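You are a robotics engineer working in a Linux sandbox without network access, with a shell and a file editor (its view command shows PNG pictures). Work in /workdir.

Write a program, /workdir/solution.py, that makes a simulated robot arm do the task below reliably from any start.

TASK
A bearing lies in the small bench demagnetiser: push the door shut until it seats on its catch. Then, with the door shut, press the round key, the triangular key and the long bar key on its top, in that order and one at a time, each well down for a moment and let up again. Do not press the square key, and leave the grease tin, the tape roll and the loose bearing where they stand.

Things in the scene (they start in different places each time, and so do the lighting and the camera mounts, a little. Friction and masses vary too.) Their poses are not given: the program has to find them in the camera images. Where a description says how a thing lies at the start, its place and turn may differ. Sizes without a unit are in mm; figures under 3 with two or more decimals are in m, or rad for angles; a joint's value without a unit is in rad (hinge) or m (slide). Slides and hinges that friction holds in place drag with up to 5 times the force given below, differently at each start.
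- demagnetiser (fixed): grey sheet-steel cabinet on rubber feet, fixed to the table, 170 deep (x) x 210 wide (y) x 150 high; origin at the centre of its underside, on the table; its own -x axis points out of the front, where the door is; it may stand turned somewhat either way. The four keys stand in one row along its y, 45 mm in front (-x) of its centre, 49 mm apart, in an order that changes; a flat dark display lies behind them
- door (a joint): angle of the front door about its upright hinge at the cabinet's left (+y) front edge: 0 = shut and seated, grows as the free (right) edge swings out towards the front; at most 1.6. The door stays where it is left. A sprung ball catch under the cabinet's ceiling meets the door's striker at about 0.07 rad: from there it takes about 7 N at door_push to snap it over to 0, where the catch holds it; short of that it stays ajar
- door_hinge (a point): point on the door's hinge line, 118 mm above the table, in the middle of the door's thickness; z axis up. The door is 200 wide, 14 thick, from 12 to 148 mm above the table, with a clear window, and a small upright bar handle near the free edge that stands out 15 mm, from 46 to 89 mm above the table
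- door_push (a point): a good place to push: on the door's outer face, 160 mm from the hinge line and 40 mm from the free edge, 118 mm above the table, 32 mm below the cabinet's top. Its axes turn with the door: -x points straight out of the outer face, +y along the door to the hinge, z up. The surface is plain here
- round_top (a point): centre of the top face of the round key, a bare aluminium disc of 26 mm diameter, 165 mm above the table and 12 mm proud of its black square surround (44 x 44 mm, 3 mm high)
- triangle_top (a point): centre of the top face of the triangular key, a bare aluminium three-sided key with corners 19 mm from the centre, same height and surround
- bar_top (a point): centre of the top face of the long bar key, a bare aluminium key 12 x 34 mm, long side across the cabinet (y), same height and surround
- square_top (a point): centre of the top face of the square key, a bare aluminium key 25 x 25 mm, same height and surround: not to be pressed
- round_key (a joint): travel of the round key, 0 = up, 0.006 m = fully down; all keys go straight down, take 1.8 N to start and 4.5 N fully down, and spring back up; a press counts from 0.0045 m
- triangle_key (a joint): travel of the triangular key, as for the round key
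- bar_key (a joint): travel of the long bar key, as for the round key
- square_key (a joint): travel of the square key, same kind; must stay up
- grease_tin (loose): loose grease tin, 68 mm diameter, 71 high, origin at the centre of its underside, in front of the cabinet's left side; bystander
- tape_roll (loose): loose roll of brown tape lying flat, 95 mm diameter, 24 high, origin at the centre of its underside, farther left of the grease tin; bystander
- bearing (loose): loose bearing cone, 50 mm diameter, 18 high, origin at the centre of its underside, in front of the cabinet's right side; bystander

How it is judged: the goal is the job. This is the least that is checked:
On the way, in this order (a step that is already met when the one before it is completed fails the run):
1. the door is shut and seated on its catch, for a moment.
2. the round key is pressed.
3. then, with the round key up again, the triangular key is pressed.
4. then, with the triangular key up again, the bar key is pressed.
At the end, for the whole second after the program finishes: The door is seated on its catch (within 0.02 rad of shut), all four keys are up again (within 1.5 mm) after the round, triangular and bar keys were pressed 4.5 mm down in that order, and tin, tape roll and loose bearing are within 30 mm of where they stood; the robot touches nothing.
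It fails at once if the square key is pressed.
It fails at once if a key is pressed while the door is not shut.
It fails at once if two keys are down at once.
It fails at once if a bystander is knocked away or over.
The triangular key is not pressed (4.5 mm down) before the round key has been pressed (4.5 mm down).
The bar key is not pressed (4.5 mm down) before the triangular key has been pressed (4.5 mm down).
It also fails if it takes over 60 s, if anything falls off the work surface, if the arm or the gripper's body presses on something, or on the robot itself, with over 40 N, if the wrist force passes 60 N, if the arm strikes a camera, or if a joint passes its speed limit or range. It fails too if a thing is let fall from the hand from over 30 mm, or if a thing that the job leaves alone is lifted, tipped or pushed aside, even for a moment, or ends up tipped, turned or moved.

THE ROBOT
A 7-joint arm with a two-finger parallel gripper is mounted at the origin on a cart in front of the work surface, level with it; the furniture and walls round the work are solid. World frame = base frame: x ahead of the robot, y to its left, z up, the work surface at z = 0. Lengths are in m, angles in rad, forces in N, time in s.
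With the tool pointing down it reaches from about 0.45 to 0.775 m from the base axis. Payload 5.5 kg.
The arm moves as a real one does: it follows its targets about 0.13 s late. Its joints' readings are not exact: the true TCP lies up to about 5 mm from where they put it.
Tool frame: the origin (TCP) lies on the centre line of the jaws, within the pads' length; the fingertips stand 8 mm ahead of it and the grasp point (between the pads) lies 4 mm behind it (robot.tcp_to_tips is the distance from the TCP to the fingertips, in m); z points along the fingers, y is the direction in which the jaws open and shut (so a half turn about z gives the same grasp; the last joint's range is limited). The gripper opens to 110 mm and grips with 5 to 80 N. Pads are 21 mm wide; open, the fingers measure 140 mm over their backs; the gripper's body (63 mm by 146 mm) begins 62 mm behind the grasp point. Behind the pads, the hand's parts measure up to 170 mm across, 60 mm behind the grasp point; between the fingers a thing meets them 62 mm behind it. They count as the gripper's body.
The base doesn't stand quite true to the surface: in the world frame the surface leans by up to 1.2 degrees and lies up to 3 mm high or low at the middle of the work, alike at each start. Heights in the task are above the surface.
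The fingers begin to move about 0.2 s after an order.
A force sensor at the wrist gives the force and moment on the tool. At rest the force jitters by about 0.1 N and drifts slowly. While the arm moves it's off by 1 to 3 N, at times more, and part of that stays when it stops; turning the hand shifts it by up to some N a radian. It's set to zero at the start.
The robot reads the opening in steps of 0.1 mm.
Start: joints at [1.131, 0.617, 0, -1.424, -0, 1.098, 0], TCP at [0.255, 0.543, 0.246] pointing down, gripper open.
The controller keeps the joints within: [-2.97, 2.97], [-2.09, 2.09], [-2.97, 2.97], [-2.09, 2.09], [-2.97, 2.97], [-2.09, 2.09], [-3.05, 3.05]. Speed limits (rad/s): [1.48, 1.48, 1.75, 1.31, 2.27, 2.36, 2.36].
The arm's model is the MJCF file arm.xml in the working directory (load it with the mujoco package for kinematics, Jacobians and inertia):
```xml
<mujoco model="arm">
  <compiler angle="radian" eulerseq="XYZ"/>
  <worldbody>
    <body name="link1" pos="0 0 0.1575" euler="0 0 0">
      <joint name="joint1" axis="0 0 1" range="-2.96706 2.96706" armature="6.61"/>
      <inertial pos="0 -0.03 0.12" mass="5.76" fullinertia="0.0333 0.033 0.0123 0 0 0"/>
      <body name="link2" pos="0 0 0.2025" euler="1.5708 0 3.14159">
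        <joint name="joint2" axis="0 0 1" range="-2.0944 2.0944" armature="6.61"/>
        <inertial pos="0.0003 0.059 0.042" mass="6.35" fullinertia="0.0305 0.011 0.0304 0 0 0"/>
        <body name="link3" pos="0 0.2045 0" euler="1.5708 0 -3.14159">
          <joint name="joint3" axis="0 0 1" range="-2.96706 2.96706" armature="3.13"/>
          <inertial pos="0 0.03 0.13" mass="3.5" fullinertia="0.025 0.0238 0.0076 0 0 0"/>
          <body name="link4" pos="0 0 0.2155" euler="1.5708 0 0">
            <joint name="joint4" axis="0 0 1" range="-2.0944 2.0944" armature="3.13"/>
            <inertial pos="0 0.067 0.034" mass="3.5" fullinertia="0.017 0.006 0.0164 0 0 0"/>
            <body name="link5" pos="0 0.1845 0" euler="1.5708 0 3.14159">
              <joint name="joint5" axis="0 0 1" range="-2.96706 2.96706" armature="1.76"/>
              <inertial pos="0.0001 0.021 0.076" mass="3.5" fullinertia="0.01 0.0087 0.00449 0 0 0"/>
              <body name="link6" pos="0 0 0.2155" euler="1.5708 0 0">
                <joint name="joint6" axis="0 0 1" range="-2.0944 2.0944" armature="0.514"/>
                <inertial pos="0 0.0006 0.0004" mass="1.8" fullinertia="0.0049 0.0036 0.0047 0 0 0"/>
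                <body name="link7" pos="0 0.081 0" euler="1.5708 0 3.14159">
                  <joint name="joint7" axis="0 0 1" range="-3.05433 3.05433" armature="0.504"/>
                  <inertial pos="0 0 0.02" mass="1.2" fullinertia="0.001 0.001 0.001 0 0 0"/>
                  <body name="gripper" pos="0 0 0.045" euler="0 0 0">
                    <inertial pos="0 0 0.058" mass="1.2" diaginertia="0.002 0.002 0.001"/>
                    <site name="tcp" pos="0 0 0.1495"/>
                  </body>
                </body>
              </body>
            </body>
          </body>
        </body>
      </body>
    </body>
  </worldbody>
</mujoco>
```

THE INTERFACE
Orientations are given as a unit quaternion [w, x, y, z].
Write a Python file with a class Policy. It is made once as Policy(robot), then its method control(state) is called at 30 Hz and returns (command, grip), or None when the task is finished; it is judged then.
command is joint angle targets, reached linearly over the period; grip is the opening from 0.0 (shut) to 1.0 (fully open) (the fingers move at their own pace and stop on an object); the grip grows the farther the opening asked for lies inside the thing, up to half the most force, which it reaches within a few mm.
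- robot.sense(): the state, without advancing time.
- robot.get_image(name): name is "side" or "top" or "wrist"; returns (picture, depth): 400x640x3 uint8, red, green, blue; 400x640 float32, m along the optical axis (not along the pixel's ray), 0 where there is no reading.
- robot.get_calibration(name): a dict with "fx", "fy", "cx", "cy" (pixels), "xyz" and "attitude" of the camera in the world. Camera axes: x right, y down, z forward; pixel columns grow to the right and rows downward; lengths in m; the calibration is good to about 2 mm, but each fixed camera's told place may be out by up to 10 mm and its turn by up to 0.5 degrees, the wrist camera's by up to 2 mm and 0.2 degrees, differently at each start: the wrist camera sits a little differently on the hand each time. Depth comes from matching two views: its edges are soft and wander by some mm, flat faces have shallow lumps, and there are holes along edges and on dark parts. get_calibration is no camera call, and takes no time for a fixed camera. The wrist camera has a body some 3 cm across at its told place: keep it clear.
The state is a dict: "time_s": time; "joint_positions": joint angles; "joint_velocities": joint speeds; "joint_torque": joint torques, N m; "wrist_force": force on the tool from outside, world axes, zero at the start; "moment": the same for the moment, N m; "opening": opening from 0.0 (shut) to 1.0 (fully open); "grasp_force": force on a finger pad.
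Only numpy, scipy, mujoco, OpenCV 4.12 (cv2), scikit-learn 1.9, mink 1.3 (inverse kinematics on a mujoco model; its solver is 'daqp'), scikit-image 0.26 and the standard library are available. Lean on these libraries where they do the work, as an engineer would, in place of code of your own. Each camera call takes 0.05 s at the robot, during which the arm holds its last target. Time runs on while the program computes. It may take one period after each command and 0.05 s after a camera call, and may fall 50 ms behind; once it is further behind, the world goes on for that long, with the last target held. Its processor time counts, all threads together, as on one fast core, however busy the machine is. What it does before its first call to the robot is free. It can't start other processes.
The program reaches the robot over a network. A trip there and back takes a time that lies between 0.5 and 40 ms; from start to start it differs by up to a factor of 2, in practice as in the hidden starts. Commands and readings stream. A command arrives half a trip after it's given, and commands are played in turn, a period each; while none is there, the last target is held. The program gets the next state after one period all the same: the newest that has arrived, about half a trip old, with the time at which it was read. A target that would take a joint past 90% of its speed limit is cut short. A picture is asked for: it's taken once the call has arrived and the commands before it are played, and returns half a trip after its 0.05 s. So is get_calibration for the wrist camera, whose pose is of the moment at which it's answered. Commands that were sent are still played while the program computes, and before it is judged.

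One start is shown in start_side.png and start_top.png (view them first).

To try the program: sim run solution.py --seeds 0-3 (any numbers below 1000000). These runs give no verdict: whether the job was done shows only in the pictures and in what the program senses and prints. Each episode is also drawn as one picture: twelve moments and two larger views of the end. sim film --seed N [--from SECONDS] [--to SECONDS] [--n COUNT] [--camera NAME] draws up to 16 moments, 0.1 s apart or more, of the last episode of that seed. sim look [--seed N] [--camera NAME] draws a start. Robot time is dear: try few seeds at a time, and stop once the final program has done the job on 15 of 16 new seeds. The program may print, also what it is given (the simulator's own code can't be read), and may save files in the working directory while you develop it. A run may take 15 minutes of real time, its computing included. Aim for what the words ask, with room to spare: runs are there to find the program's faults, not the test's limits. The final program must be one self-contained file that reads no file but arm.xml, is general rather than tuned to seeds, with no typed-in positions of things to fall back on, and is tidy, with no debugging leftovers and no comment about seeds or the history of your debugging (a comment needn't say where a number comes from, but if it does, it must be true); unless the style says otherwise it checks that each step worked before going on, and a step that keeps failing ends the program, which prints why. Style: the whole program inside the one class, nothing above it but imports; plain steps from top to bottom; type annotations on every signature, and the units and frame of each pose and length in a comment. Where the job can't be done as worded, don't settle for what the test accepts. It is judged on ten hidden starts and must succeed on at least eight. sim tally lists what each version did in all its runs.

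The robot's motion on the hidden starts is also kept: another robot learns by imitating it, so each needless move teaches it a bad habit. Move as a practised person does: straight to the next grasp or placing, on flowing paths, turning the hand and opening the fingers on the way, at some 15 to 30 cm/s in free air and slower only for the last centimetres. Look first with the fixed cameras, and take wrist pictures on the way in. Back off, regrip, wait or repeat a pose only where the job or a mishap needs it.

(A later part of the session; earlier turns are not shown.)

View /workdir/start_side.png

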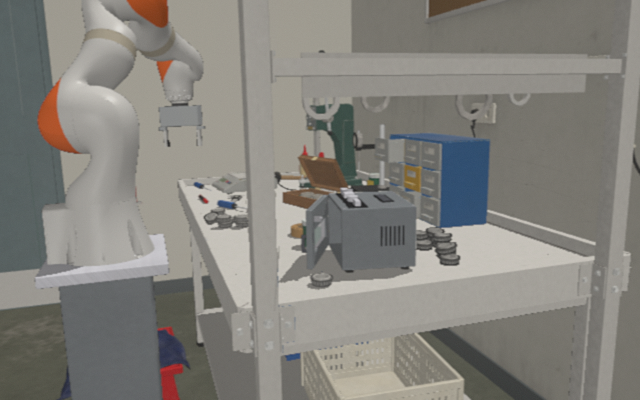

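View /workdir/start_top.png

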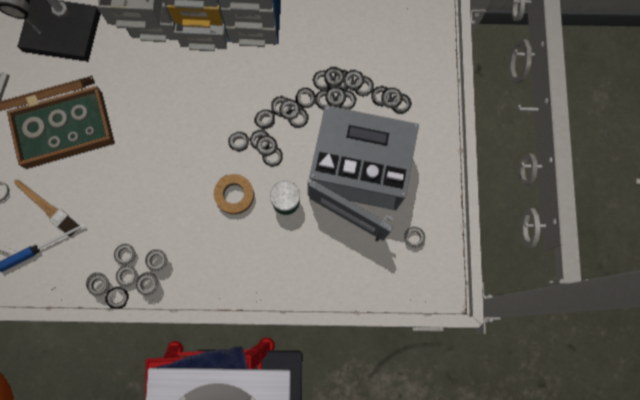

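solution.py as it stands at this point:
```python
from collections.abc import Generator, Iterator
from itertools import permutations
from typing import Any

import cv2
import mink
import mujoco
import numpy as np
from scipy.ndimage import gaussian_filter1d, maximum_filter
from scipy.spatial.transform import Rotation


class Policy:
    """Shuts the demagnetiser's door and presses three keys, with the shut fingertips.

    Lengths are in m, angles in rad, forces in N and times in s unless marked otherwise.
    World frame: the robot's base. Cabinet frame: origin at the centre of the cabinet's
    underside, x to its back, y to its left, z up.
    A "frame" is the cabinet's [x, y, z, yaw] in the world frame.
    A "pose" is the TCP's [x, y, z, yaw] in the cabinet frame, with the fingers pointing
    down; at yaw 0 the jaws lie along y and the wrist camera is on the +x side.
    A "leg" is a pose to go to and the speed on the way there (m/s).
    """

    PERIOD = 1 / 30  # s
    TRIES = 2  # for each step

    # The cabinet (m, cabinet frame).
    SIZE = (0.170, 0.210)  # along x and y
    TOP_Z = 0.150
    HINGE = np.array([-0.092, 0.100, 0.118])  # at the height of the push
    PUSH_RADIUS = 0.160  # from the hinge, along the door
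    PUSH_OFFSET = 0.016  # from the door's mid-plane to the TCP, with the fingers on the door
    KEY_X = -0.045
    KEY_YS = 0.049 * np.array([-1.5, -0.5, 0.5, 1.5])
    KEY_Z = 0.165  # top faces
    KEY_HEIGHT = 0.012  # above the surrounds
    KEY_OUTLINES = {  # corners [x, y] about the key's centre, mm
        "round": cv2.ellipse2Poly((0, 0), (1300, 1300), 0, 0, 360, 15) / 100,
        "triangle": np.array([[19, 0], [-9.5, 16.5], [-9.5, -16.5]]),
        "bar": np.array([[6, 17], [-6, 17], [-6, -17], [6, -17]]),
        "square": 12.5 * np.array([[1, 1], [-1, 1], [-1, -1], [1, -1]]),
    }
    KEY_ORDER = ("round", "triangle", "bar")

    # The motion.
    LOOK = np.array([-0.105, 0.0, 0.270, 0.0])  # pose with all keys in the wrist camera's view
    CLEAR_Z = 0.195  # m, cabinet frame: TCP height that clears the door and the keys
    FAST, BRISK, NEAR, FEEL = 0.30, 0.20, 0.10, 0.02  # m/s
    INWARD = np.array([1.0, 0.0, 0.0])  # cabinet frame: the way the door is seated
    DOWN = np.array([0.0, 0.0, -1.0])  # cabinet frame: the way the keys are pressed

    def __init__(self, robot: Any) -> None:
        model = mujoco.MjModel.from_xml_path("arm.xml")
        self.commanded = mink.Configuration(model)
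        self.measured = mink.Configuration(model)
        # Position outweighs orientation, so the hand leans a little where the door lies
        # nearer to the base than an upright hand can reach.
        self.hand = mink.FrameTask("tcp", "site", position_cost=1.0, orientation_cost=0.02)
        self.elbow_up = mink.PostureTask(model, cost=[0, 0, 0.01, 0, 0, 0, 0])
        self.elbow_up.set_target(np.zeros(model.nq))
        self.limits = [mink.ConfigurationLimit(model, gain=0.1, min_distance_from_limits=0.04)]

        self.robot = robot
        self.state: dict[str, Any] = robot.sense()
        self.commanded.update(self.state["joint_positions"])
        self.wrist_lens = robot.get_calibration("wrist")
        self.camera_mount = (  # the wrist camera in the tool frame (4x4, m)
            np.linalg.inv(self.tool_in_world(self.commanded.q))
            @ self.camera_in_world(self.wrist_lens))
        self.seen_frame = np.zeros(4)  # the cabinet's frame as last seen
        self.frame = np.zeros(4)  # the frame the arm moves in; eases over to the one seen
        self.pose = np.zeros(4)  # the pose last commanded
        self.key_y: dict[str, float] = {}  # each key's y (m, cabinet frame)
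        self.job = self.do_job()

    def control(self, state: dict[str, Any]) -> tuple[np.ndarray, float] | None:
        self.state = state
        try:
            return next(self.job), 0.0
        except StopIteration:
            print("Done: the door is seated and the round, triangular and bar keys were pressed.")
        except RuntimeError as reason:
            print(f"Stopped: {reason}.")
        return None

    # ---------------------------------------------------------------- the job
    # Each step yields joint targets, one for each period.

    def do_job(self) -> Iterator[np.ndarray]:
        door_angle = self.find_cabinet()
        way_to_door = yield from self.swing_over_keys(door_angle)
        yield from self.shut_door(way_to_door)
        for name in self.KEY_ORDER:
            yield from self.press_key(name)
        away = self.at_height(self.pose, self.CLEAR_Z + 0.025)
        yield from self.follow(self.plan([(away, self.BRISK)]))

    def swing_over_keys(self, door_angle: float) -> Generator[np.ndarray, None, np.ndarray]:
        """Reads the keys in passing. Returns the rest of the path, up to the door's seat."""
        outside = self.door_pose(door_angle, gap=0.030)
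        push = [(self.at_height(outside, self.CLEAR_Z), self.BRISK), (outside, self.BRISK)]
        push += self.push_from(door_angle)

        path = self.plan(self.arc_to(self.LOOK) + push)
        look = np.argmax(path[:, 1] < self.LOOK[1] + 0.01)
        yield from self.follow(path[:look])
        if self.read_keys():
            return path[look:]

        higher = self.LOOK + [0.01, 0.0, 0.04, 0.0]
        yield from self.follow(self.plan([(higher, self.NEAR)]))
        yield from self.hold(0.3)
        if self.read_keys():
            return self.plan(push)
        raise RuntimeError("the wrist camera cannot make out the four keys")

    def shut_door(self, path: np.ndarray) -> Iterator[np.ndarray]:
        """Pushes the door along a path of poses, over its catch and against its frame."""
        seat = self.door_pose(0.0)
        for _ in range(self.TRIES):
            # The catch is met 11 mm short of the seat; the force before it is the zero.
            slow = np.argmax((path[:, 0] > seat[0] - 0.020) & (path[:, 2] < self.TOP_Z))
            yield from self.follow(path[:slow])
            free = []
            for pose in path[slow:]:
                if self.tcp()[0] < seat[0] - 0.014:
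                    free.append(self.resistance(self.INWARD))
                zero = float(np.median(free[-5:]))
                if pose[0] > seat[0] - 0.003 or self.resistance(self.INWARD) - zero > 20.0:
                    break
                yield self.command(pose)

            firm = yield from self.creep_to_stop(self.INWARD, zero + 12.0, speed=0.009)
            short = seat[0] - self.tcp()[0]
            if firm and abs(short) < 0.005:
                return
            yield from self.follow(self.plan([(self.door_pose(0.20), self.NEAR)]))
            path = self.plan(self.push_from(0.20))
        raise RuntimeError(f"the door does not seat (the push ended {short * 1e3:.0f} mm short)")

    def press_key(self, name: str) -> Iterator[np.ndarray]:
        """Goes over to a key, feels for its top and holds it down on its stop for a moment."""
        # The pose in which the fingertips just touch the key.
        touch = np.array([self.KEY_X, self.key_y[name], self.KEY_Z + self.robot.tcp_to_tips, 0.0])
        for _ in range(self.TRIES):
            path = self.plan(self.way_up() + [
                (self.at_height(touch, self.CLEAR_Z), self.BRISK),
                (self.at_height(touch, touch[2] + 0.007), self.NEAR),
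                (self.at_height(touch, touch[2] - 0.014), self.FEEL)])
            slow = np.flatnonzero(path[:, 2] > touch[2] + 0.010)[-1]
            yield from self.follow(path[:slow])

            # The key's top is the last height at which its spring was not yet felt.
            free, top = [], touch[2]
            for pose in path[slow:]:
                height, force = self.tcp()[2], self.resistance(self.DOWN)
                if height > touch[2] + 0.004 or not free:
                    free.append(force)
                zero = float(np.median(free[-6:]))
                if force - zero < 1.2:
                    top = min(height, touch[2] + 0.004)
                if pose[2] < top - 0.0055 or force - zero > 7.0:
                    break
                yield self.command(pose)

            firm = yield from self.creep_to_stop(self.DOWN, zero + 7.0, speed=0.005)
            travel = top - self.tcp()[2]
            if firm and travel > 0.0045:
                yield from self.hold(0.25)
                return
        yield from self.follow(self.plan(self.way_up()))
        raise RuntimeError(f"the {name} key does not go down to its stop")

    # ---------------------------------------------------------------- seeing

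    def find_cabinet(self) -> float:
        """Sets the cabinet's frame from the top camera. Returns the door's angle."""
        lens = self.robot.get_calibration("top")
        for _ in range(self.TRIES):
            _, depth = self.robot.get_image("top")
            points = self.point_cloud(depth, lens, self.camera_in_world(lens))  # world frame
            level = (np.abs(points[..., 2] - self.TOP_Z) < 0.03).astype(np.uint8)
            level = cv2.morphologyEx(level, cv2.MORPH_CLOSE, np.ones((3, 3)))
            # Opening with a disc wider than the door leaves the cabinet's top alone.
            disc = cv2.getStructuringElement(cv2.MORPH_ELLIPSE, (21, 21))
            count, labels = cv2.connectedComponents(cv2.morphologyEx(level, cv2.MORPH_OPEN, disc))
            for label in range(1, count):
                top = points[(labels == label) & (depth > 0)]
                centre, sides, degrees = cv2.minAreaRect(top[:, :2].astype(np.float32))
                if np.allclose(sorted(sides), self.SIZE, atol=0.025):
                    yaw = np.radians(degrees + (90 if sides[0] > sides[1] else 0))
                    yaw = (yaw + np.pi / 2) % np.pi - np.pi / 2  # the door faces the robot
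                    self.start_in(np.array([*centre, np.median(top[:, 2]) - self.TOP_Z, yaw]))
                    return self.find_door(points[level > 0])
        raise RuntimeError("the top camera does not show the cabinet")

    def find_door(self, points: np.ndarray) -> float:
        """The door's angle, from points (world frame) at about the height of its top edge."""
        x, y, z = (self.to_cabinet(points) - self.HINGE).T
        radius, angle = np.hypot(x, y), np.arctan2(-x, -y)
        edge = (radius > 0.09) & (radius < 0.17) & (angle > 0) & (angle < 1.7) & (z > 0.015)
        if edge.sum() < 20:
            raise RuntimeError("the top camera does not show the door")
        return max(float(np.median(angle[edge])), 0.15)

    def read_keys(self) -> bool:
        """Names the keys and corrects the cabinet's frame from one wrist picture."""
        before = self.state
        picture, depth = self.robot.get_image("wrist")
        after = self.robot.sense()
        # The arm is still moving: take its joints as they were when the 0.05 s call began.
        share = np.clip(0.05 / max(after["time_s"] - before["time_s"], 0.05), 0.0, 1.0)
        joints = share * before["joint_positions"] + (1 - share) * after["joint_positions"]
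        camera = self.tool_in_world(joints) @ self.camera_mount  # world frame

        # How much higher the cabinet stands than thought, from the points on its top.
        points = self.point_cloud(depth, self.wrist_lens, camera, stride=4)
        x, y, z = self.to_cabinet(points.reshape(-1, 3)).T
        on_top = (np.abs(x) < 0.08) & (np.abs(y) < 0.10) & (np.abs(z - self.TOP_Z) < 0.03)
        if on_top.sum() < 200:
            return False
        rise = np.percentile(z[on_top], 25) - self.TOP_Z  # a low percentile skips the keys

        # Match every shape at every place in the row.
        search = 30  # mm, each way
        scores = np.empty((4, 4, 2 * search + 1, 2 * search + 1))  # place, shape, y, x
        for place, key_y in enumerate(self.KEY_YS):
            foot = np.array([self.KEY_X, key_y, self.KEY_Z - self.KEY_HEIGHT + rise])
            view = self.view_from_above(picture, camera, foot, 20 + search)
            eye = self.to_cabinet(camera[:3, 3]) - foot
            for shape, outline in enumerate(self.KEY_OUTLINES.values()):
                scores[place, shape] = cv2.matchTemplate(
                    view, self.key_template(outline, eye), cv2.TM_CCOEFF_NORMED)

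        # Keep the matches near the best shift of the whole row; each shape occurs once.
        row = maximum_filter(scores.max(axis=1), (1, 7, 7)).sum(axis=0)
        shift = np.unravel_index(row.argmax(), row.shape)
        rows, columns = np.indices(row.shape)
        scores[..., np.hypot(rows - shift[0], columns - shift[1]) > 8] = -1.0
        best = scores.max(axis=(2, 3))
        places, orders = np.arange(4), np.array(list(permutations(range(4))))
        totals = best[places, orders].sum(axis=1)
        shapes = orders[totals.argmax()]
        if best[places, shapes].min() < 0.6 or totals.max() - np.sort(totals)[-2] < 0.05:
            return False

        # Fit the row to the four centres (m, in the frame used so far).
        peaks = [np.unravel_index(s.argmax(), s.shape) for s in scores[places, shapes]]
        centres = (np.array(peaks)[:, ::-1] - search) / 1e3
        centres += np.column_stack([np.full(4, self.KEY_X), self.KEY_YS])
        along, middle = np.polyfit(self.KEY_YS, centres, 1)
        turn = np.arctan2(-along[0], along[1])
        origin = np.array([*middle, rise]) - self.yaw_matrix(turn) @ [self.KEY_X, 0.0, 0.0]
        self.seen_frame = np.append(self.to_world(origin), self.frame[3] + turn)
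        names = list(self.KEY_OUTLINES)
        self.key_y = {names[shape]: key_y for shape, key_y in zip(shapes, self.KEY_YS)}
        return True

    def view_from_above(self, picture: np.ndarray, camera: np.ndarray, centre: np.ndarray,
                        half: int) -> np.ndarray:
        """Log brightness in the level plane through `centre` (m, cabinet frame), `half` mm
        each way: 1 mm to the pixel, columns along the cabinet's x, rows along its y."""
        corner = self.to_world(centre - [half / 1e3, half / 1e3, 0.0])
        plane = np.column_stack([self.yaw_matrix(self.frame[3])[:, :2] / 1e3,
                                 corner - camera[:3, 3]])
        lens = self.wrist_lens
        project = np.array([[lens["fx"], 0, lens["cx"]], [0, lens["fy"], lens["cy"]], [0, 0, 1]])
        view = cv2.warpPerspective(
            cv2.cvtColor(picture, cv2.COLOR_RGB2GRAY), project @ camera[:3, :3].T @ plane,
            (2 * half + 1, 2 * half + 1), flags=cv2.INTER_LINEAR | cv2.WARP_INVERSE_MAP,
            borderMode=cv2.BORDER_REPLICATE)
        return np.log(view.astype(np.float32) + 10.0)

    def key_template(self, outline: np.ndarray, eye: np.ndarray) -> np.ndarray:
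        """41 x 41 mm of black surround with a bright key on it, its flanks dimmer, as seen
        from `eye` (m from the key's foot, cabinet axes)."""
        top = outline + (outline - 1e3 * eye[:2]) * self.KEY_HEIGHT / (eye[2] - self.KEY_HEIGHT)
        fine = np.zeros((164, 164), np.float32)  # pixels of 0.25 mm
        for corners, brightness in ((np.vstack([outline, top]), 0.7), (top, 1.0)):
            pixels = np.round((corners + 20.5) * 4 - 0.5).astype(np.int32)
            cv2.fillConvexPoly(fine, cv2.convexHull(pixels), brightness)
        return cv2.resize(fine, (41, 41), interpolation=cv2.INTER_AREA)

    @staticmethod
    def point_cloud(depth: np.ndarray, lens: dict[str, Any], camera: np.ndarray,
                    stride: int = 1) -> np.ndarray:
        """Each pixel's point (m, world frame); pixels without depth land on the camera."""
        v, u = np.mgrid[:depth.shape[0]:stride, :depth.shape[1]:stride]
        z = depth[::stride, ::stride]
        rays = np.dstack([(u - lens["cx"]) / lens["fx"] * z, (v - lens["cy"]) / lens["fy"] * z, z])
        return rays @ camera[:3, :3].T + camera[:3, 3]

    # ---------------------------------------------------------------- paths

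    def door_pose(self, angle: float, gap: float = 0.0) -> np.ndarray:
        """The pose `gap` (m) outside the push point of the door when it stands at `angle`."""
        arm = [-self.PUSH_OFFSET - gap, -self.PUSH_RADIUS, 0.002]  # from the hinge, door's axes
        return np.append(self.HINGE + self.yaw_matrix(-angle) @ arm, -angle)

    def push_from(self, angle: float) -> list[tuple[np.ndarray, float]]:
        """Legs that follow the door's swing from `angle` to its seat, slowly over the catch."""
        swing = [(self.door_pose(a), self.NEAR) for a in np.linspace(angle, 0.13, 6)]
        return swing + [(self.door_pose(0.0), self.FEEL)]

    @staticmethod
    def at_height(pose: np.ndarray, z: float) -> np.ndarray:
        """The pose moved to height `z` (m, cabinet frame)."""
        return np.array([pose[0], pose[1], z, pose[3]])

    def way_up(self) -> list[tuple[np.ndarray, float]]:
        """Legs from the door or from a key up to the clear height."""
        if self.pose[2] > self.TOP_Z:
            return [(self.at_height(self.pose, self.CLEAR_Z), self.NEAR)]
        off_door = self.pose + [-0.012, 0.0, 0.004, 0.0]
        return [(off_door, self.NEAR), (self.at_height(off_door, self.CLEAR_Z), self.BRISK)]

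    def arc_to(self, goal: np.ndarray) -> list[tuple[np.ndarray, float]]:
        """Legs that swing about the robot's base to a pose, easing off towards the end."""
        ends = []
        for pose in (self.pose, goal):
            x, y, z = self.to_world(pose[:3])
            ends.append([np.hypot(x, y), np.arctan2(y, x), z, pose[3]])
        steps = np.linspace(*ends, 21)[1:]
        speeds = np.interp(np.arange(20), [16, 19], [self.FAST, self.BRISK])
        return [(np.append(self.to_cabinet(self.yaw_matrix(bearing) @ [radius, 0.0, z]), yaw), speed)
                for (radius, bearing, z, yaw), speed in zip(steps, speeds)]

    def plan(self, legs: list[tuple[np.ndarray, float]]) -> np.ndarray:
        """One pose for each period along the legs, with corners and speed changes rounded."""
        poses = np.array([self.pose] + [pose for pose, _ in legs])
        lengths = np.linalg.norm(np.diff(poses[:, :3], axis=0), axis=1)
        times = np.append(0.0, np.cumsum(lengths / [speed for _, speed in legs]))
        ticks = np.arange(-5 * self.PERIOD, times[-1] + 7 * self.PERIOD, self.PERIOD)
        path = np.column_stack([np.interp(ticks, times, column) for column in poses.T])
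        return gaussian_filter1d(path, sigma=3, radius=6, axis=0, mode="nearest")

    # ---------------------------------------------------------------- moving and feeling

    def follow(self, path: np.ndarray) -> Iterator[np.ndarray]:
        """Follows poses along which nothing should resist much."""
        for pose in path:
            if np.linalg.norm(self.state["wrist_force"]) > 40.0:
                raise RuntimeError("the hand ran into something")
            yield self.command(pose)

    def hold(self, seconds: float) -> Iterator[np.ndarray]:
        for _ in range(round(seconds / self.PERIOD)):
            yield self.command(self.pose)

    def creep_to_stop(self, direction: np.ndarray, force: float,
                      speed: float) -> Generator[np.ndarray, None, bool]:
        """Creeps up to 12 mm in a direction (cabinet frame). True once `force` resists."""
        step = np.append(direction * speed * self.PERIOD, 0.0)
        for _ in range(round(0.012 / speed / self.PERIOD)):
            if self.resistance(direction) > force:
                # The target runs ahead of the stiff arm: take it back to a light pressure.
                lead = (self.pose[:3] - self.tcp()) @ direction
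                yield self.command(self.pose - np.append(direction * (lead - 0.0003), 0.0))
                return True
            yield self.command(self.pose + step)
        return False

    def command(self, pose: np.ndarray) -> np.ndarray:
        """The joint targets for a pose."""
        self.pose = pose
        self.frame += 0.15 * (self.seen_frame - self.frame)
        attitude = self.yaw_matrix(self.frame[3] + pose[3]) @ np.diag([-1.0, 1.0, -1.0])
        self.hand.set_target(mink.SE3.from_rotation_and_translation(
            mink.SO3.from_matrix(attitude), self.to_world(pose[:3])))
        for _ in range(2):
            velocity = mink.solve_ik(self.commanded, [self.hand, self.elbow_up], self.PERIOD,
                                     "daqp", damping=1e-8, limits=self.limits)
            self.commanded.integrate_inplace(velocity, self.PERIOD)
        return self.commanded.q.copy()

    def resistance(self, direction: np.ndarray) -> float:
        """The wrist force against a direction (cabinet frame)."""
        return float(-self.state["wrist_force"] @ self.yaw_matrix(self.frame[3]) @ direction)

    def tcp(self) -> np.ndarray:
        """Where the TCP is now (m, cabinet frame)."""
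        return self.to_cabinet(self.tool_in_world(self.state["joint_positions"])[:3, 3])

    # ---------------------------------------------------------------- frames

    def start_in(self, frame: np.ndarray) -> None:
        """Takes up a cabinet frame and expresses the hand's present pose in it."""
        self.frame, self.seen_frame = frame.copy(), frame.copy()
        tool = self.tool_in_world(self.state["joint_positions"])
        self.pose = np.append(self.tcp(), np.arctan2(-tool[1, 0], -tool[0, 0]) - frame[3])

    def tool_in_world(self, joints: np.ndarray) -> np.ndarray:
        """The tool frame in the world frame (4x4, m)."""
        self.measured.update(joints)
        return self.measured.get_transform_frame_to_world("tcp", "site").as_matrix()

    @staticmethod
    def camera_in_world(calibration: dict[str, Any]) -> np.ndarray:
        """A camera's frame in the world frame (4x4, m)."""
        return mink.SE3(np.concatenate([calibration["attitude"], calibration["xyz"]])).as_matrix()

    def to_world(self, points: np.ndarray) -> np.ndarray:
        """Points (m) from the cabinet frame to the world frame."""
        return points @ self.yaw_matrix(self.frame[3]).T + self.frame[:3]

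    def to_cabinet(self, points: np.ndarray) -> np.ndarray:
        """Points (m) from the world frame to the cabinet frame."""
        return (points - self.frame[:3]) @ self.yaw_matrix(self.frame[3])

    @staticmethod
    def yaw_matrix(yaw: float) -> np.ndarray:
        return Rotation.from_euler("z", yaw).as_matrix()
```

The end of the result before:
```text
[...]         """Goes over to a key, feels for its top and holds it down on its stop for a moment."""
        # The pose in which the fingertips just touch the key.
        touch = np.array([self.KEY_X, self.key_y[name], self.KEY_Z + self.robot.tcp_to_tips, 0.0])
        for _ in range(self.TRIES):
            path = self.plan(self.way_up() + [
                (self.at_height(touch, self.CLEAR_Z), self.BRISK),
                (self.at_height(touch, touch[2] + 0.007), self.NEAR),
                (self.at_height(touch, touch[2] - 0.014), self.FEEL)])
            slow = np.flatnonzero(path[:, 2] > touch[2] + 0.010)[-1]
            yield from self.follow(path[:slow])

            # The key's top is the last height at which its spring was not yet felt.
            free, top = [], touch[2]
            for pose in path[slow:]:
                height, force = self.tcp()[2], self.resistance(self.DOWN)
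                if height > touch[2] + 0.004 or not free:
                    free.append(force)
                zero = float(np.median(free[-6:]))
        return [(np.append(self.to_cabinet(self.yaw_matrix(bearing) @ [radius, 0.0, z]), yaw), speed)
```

```bash
cd /workdir; python - <<'E'
s=open('solution.py').read()
a='''        return [(np.append(self.to_cabinet(self.yaw_matrix(bearing) @ [radius, 0.0, z]), yaw), speed)
                for (radius, bearing, z, yaw), speed in zip(steps, speeds)]
'''
b='''        poses = [np.append(self.to_cabinet(self.yaw_matrix(bearing) @ [radius, 0.0, z]), yaw)
                 for radius, bearing, z, yaw in steps]
        return list(zip(poses, speeds))
'''
assert a in s
open('solution.py','w').write(s.replace(a,b))
E
sim run solution.py --seeds 100-107
```

```text
seed 100: ran (16.44 s)
  peaks (forces smoothed over 0.04 s; joint_speed as a share of its limit): {'wrist_N': 20.93, 'joint_speed': 0.47}
  printed:
    Done: the door is seated and the round, triangular and bar keys were pressed.
seed 101: ran (15.67 s)
  peaks (forces smoothed over 0.04 s; joint_speed as a share of its limit): {'wrist_N': 22.35, 'joint_speed': 0.38}
  printed:
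    Done: the door is seated and the round, triangular and bar keys were pressed.
seed 102: ran (16.02 s)
  peaks (forces smoothed over 0.04 s; joint_speed as a share of its limit): {'wrist_N': 22.9, 'joint_speed': 0.48}
  printed:
    Done: the door is seated and the round, triangular and bar keys were pressed.
seed 103: ran (16.14 s)
  peaks (forces smoothed over 0.04 s; joint_speed as a share of its limit): {'wrist_N': 19.44, 'joint_speed': 0.42}
  printed:
    Done: the door is seated and the round, triangular and bar keys were pressed.
seed 104: ran (16.55 s)
  peaks (forces smoothed over 0.04 s; joint_speed as a share of its limit): {'wrist_N': 22.7, 'joint_speed': 0.38}
  printed:
    Done: the door is seated and the round, triangular and bar keys were pressed.
seed 105: ran (17.12 s)
  peaks (forces smoothed over 0.04 s; joint_speed as a share of its limit): {'wrist_N': 20.0, 'joint_speed': 0.49}
  printed:
    Done: the door is seated and the round, triangular and bar keys were pressed.
seed 106: ran (16.54 s)
  peaks (forces smoothed over 0.04 s; joint_speed as a share of its limit): {'wrist_N': 20.56, 'joint_speed': 0.5}
  printed:
    Done: the door is seated and the round, triangular and bar keys were pressed.
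seed 107: ran (16.84 s)
  peaks (forces smoothed over 0.04 s; joint_speed as a share of its limit): {'wrist_N': 22.32, 'joint_speed': 0.43}
  printed:
    Done: the door is seated and the round, triangular and bar keys were pressed.
seed 100 drawn, picture: /workdir/pics/film_29_100.png
seed 101 drawn, picture: /workdir/pics/film_29_101.png
seed 102 drawn, picture: /workdir/pics/film_29_102.png
seed 103 drawn, picture: /workdir/pics/film_29_103.png
seed 104 drawn, picture: /workdir/pics/film_29_104.png
seed 105 drawn, picture: /workdir/pics/film_29_105.png
seed 106 drawn, picture: /workdir/pics/film_29_106.png
seed 107 drawn, picture: /workdir/pics/film_29_107.png
8 run
```

```bash
cd /workdir; sim run solution.py --seeds 108-115 | grep -v drawn; sim film --seed 100 --from 0 --to 15 --n 16 --camera wrist
```

```text
seed 108: ran (16.01 s)
  peaks (forces smoothed over 0.04 s; joint_speed as a share of its limit): {'wrist_N': 18.46, 'joint_speed': 0.35}
  printed:
    Done: the door is seated and the round, triangular and bar keys were pressed.
seed 109: ran (16.23 s)
  peaks (forces smoothed over 0.04 s; joint_speed as a share of its limit): {'wrist_N': 19.4, 'joint_speed': 0.44}
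  printed:
    Done: the door is seated and the round, triangular and bar keys were pressed.
seed 110: ran (16.15 s)
  peaks (forces smoothed over 0.04 s; joint_speed as a share of its limit): {'wrist_N': 19.54, 'joint_speed': 0.38}
  printed:
    Done: the door is seated and the round, triangular and bar keys were pressed.
seed 111: ran (17.14 s)
  peaks (forces smoothed over 0.04 s; joint_speed as a share of its limit): {'wrist_N': 21.1, 'joint_speed': 0.48}
  printed:
    Done: the door is seated and the round, triangular and bar keys were pressed.
seed 112: ran (15.61 s)
  peaks (forces smoothed over 0.04 s; joint_speed as a share of its limit): {'wrist_N': 22.01, 'joint_speed': 0.4}
  printed:
    Done: the door is seated and the round, triangular and bar keys were pressed.
seed 113: ran (16.57 s, 0.05 s of it while the program computed)
  peaks (forces smoothed over 0.04 s; joint_speed as a share of its limit): {'wrist_N': 19.99, 'joint_speed': 0.54}
  printed:
    Done: the door is seated and the round, triangular and bar keys were pressed.
seed 114: ran (16.37 s)
  peaks (forces smoothed over 0.04 s; joint_speed as a share of its limit): {'wrist_N': 21.39, 'joint_speed': 0.55}
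  printed:
    Done: the door is seated and the round, triangular and bar keys were pressed.
seed 115: ran (16.41 s)
  peaks (forces smoothed over 0.04 s; joint_speed as a share of its limit): {'wrist_N': 17.87, 'joint_speed': 0.4}
  printed:
    Done: the door is seated and the round, triangular and bar keys were pressed.
8 run
picture: /workdir/pics/part_0_100.png
```

```bash
cd /workdir; for s in $(seq 101 115); do sim film --seed $s --from 0 --to 15 --n 16 --camera wrist; done; ls pics; python -c "
import cv2;print(cv2.imread('pics/part_0_100.png').shape)"
```

View /workdir/pics/part_0_100.png

```text
picture: /workdir/pics/part_1_101.png
picture: /workdir/pics/part_2_102.png
picture: /workdir/pics/part_3_103.png
picture: /workdir/pics/part_4_104.png
picture: /workdir/pics/part_5_105.png
picture: /workdir/pics/part_6_106.png
picture: /workdir/pics/part_7_107.png
picture: /workdir/pics/part_8_108.png
picture: /workdir/pics/part_9_109.png
picture: /workdir/pics/part_10_110.png
picture: /workdir/pics/part_11_111.png
picture: /workdir/pics/part_12_112.png
picture: /workdir/pics/part_13_113.png
picture: /workdir/pics/part_14_114.png
picture: /workdir/pics/part_15_115.png
film_10_0.png
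film_10_1.png
film_12_0.png
film_12_1.png
film_15_0.png
film_15_1.png
film_15_5.png
film_16_2.png
film_20_3.png
film_20_4.png
film_20_6.png
film_20_7.png
film_21_8.png
film_29_100.png
film_29_101.png
film_29_102.png
film_29_103.png
film_29_104.png
film_29_105.png
film_29_106.png
film_29_107.png
film_37_108.png
film_37_109.png
film_37_110.png
film_37_111.png
film_37_112.png
film_37_113.png
film_37_114.png
film_37_115.png
part_0_100.png
part_10_110.png
part_11_111.png
part_12_112.png
part_13_113.png
part_14_114.png
part_15_115.png
part_1_101.png
part_2_102.png
part_3_103.png
part_4_104.png
part_5_105.png
part_6_106.png
part_7_107.png
part_8_108.png
part_9_109.png
(900, 1200, 3)
```

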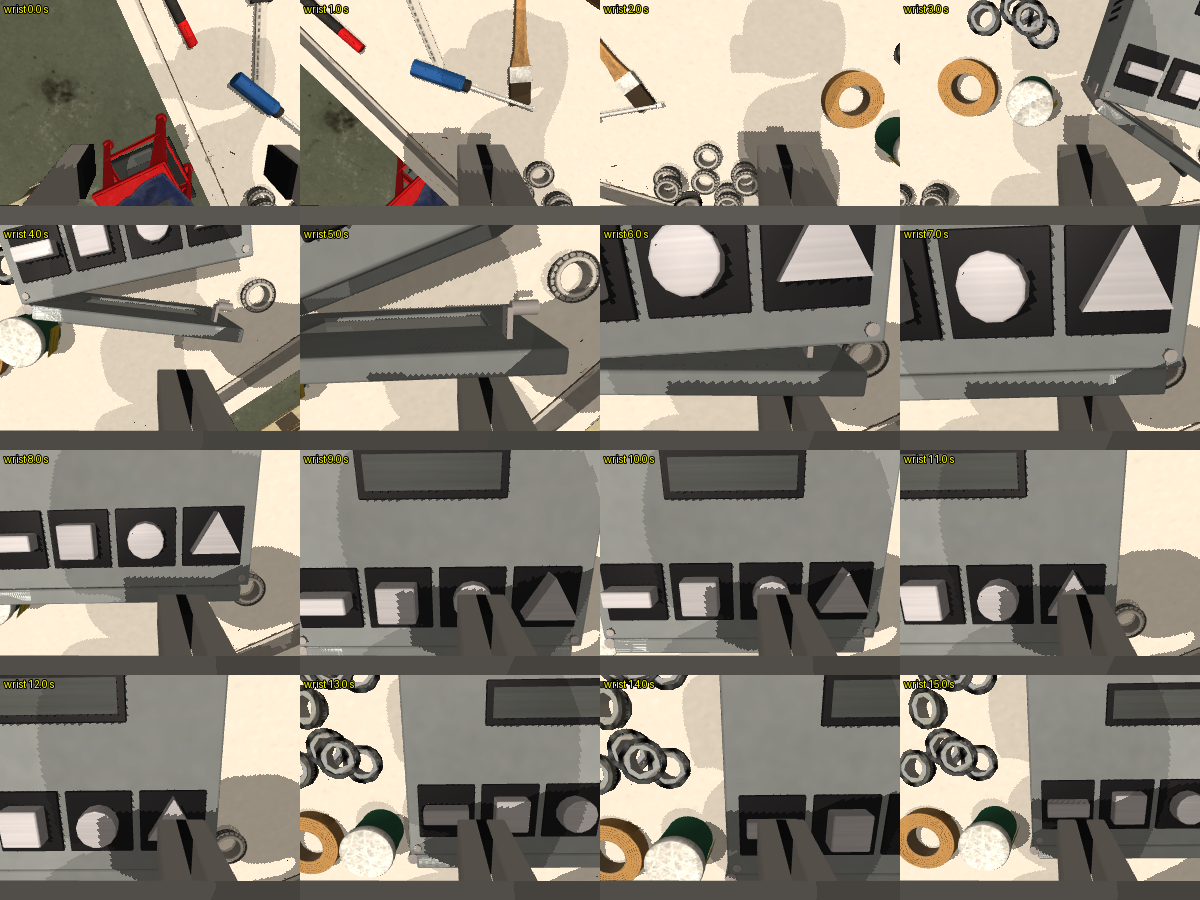

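```bash
cd /workdir; python - <<'E'
import cv2,glob,numpy as np
rows=[]
for s in range(100,116):
    im=cv2.imread(glob.glob(f'pics/part_*_{s}.png')[0]);e=cv2.imread(glob.glob(f'pics/film_*_{s}.png')[0])
    t=lambda i:im[i//4*225:i//4*225+225,i%4*300:i%4*300+300]
    rows.append(np.hstack([t(8),t(9),t(12),t(14),cv2.resize(e[675:,:],(600,225),interpolation=cv2.INTER_AREA)]))
cv2.imwrite('dev/a.png',np.vstack(rows[:8]));cv2.imwrite('dev/b.png',np.vstack(rows[8:]))
E
sim tally
```

View /workdir/dev/a.png

View /workdir/dev/b.png

```text
version 1, dev/grab.py: 8 runs, on seeds 0-7; peak wrist force 0 N, highest fall 0 mm, largest shift of a thing to be left alone 0 mm
version 2, dev/p0.py: 2 runs, on seeds 0-1; peak wrist force 60 N, highest fall 0 mm, largest shift of a thing to be left alone 0 mm
version 3, dev/p0.py: 2 runs, on seeds 0-1; peak wrist force 55 N, highest fall 0 mm, largest shift of a thing to be left alone 0 mm
version 4, dev/dbg.py: 4 runs, on seeds 0-2,5; peak wrist force 19 N, highest fall 0 mm, largest shift of a thing to be left alone 0 mm
version 5, dev/dbg.py: 4 runs, on seeds 3-4,6-7; peak wrist force 25 N, highest fall 0 mm, largest shift of a thing to be left alone 0 mm
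version 6, dev/fault.py: 1 runs, on seeds 8; peak wrist force 22 N, highest fall 0 mm, largest shift of a thing to be left alone 0 mm
version 7, solution.py as it stands: 16 runs, on seeds 100-115; peak wrist force 23 N, highest fall 0 mm, largest shift of a thing to be left alone 0 mm
```

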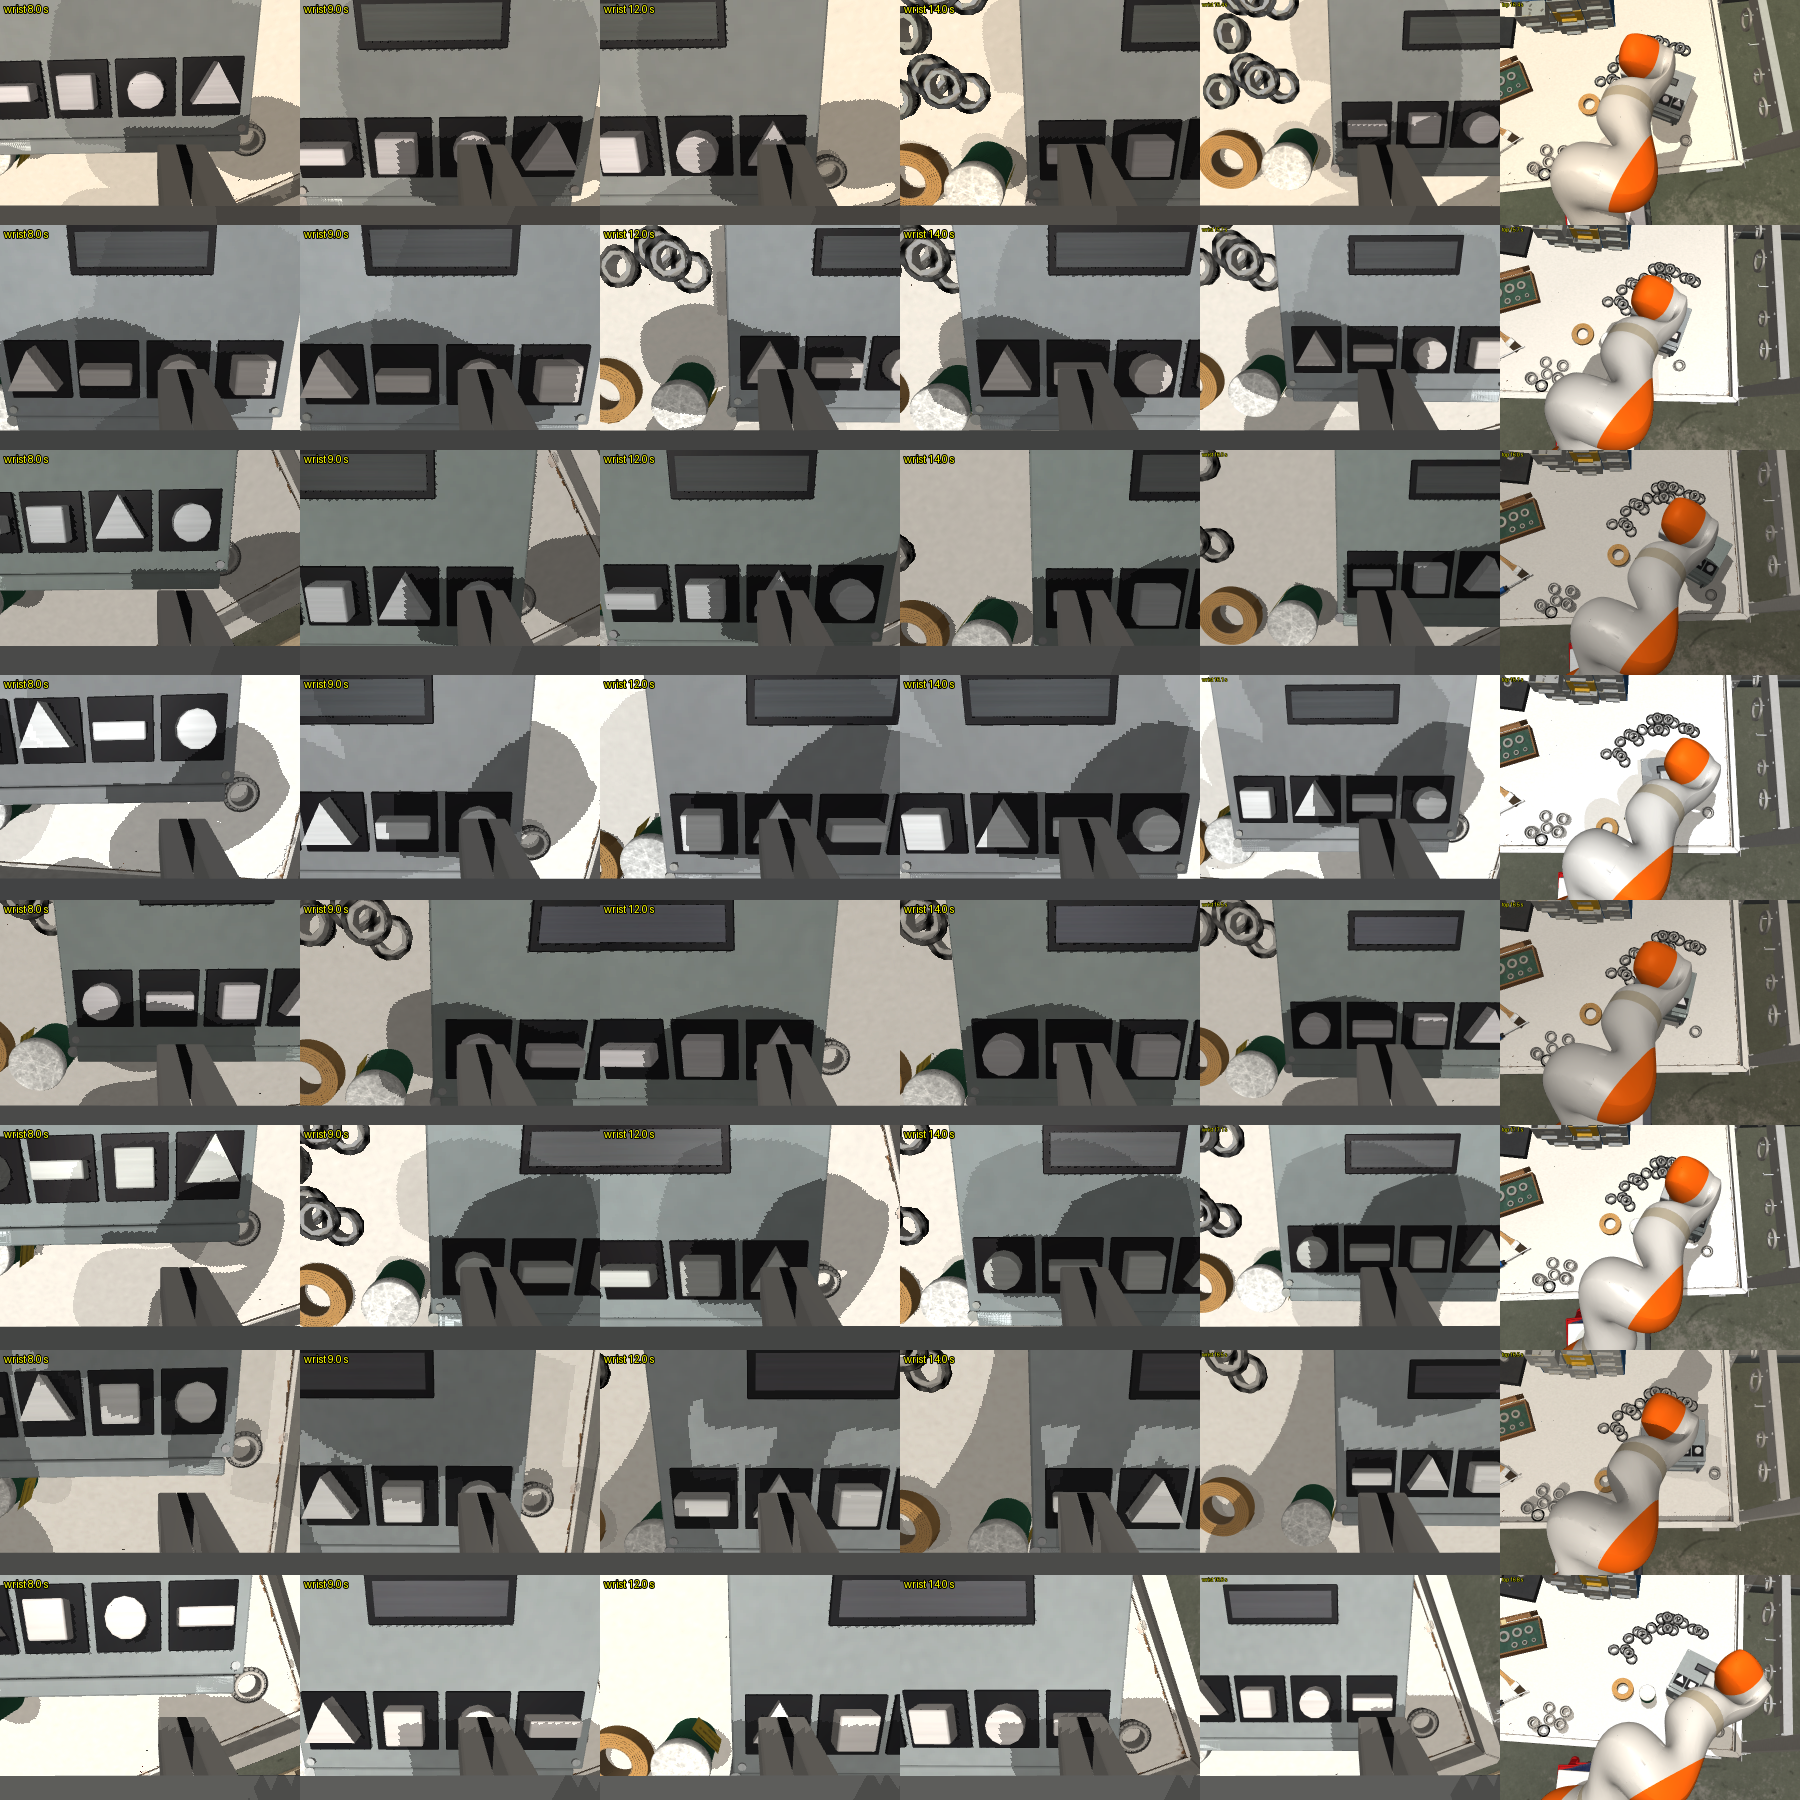

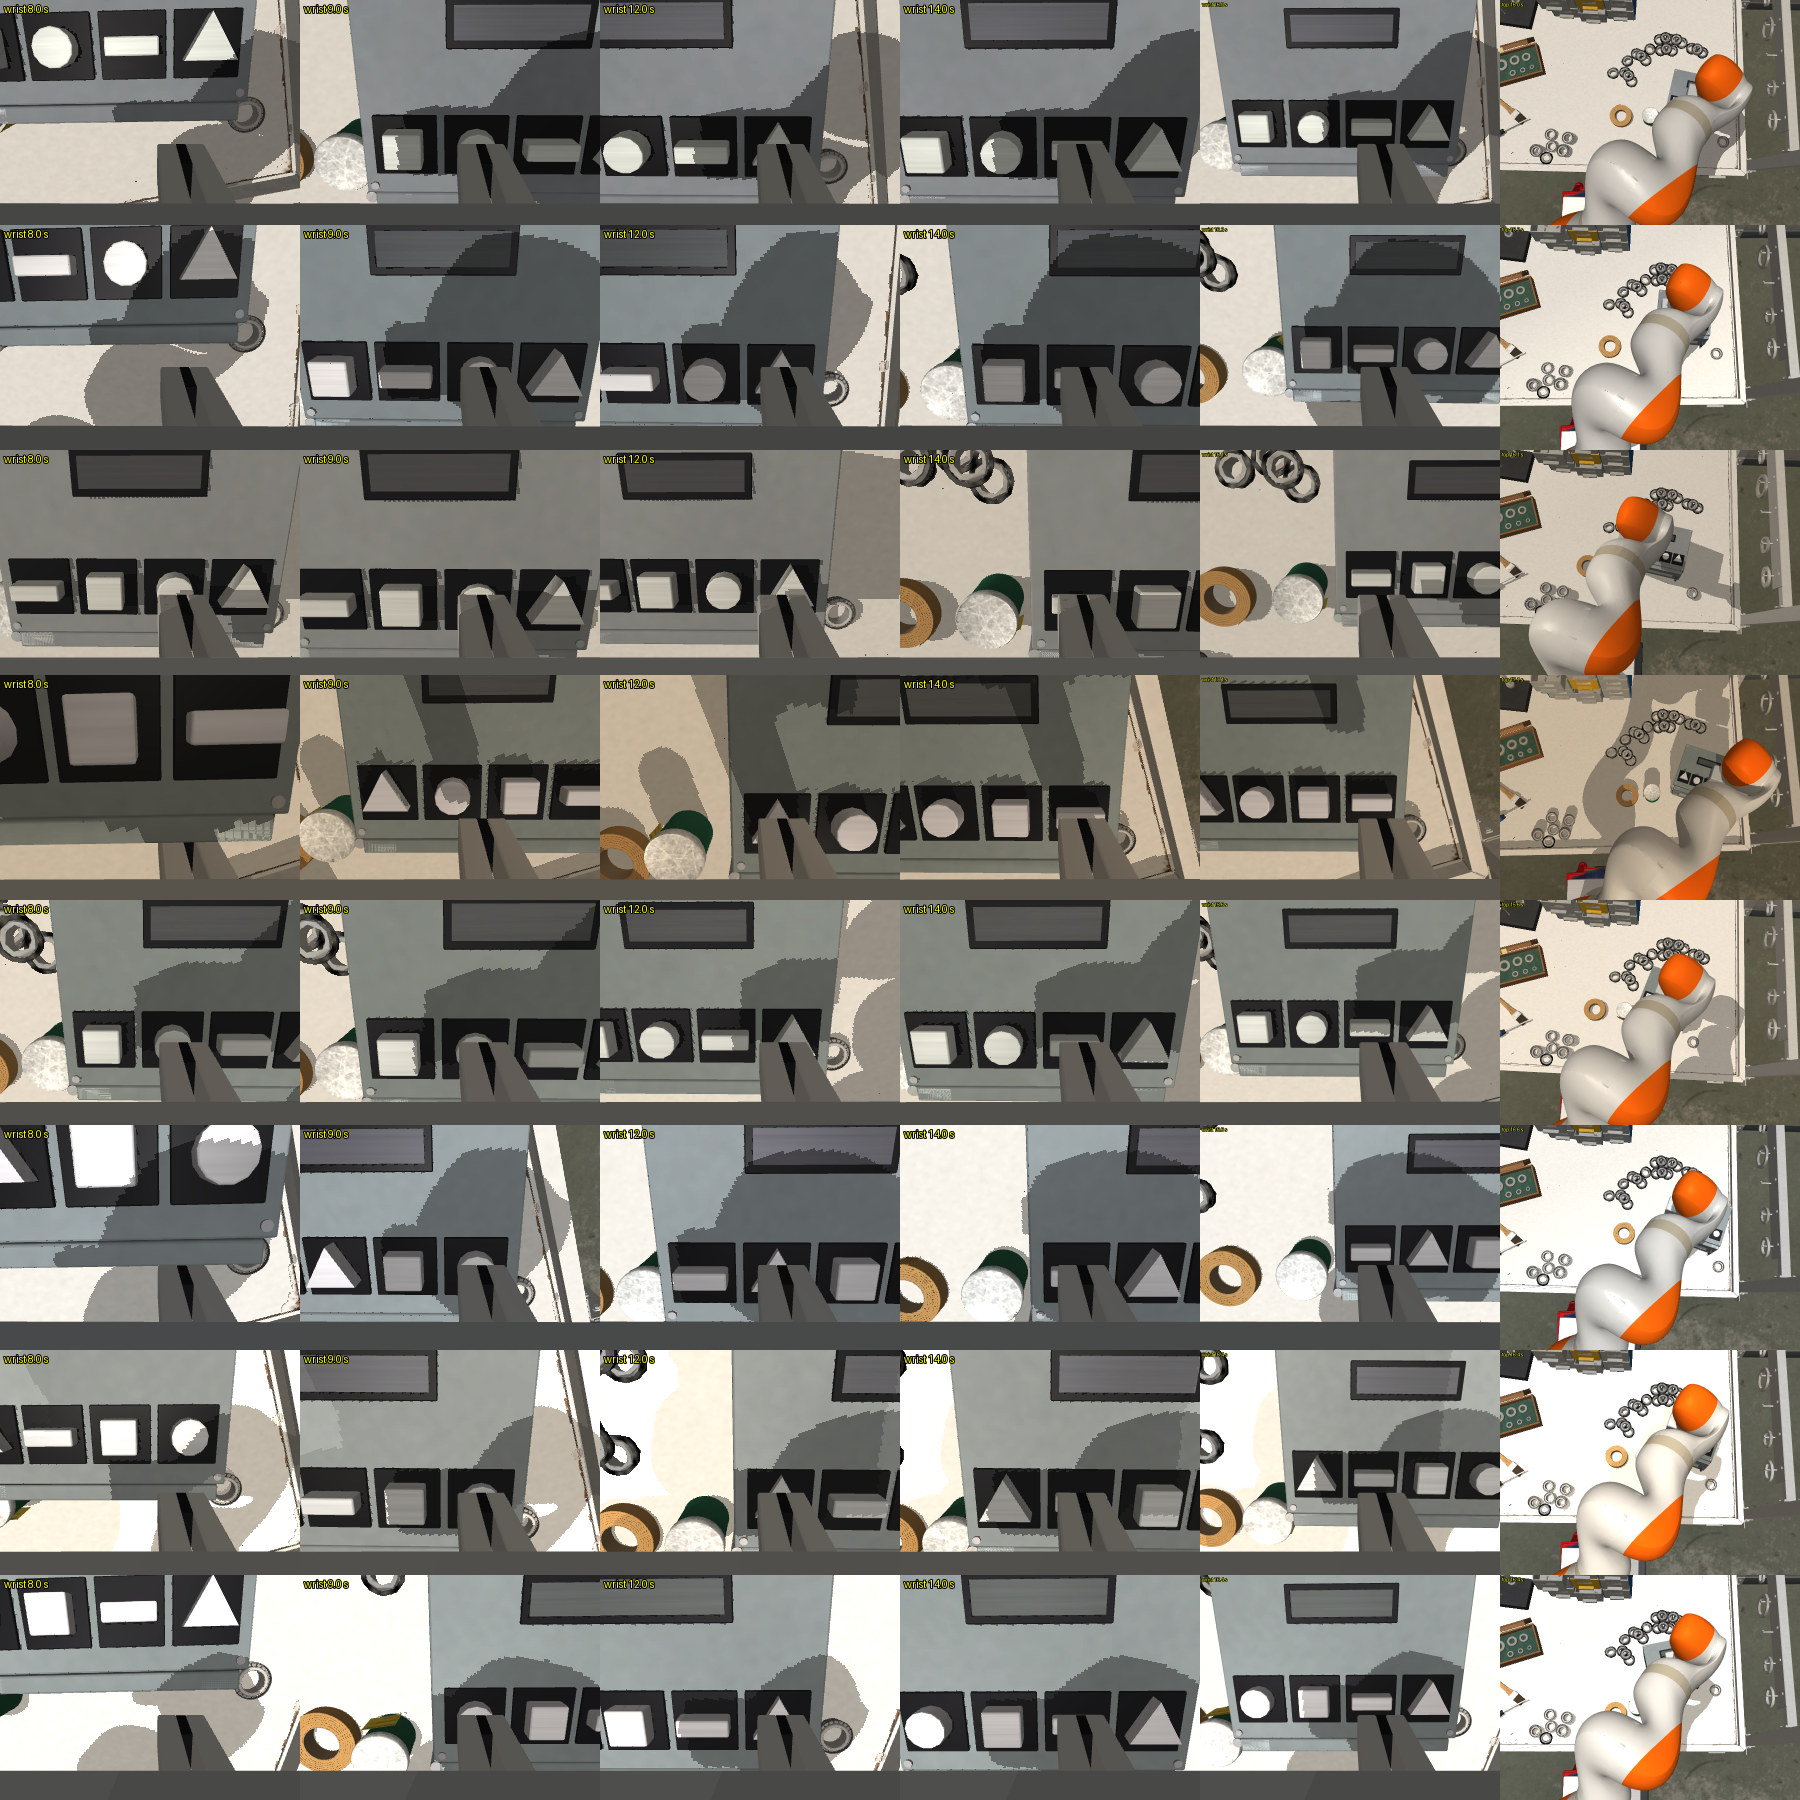

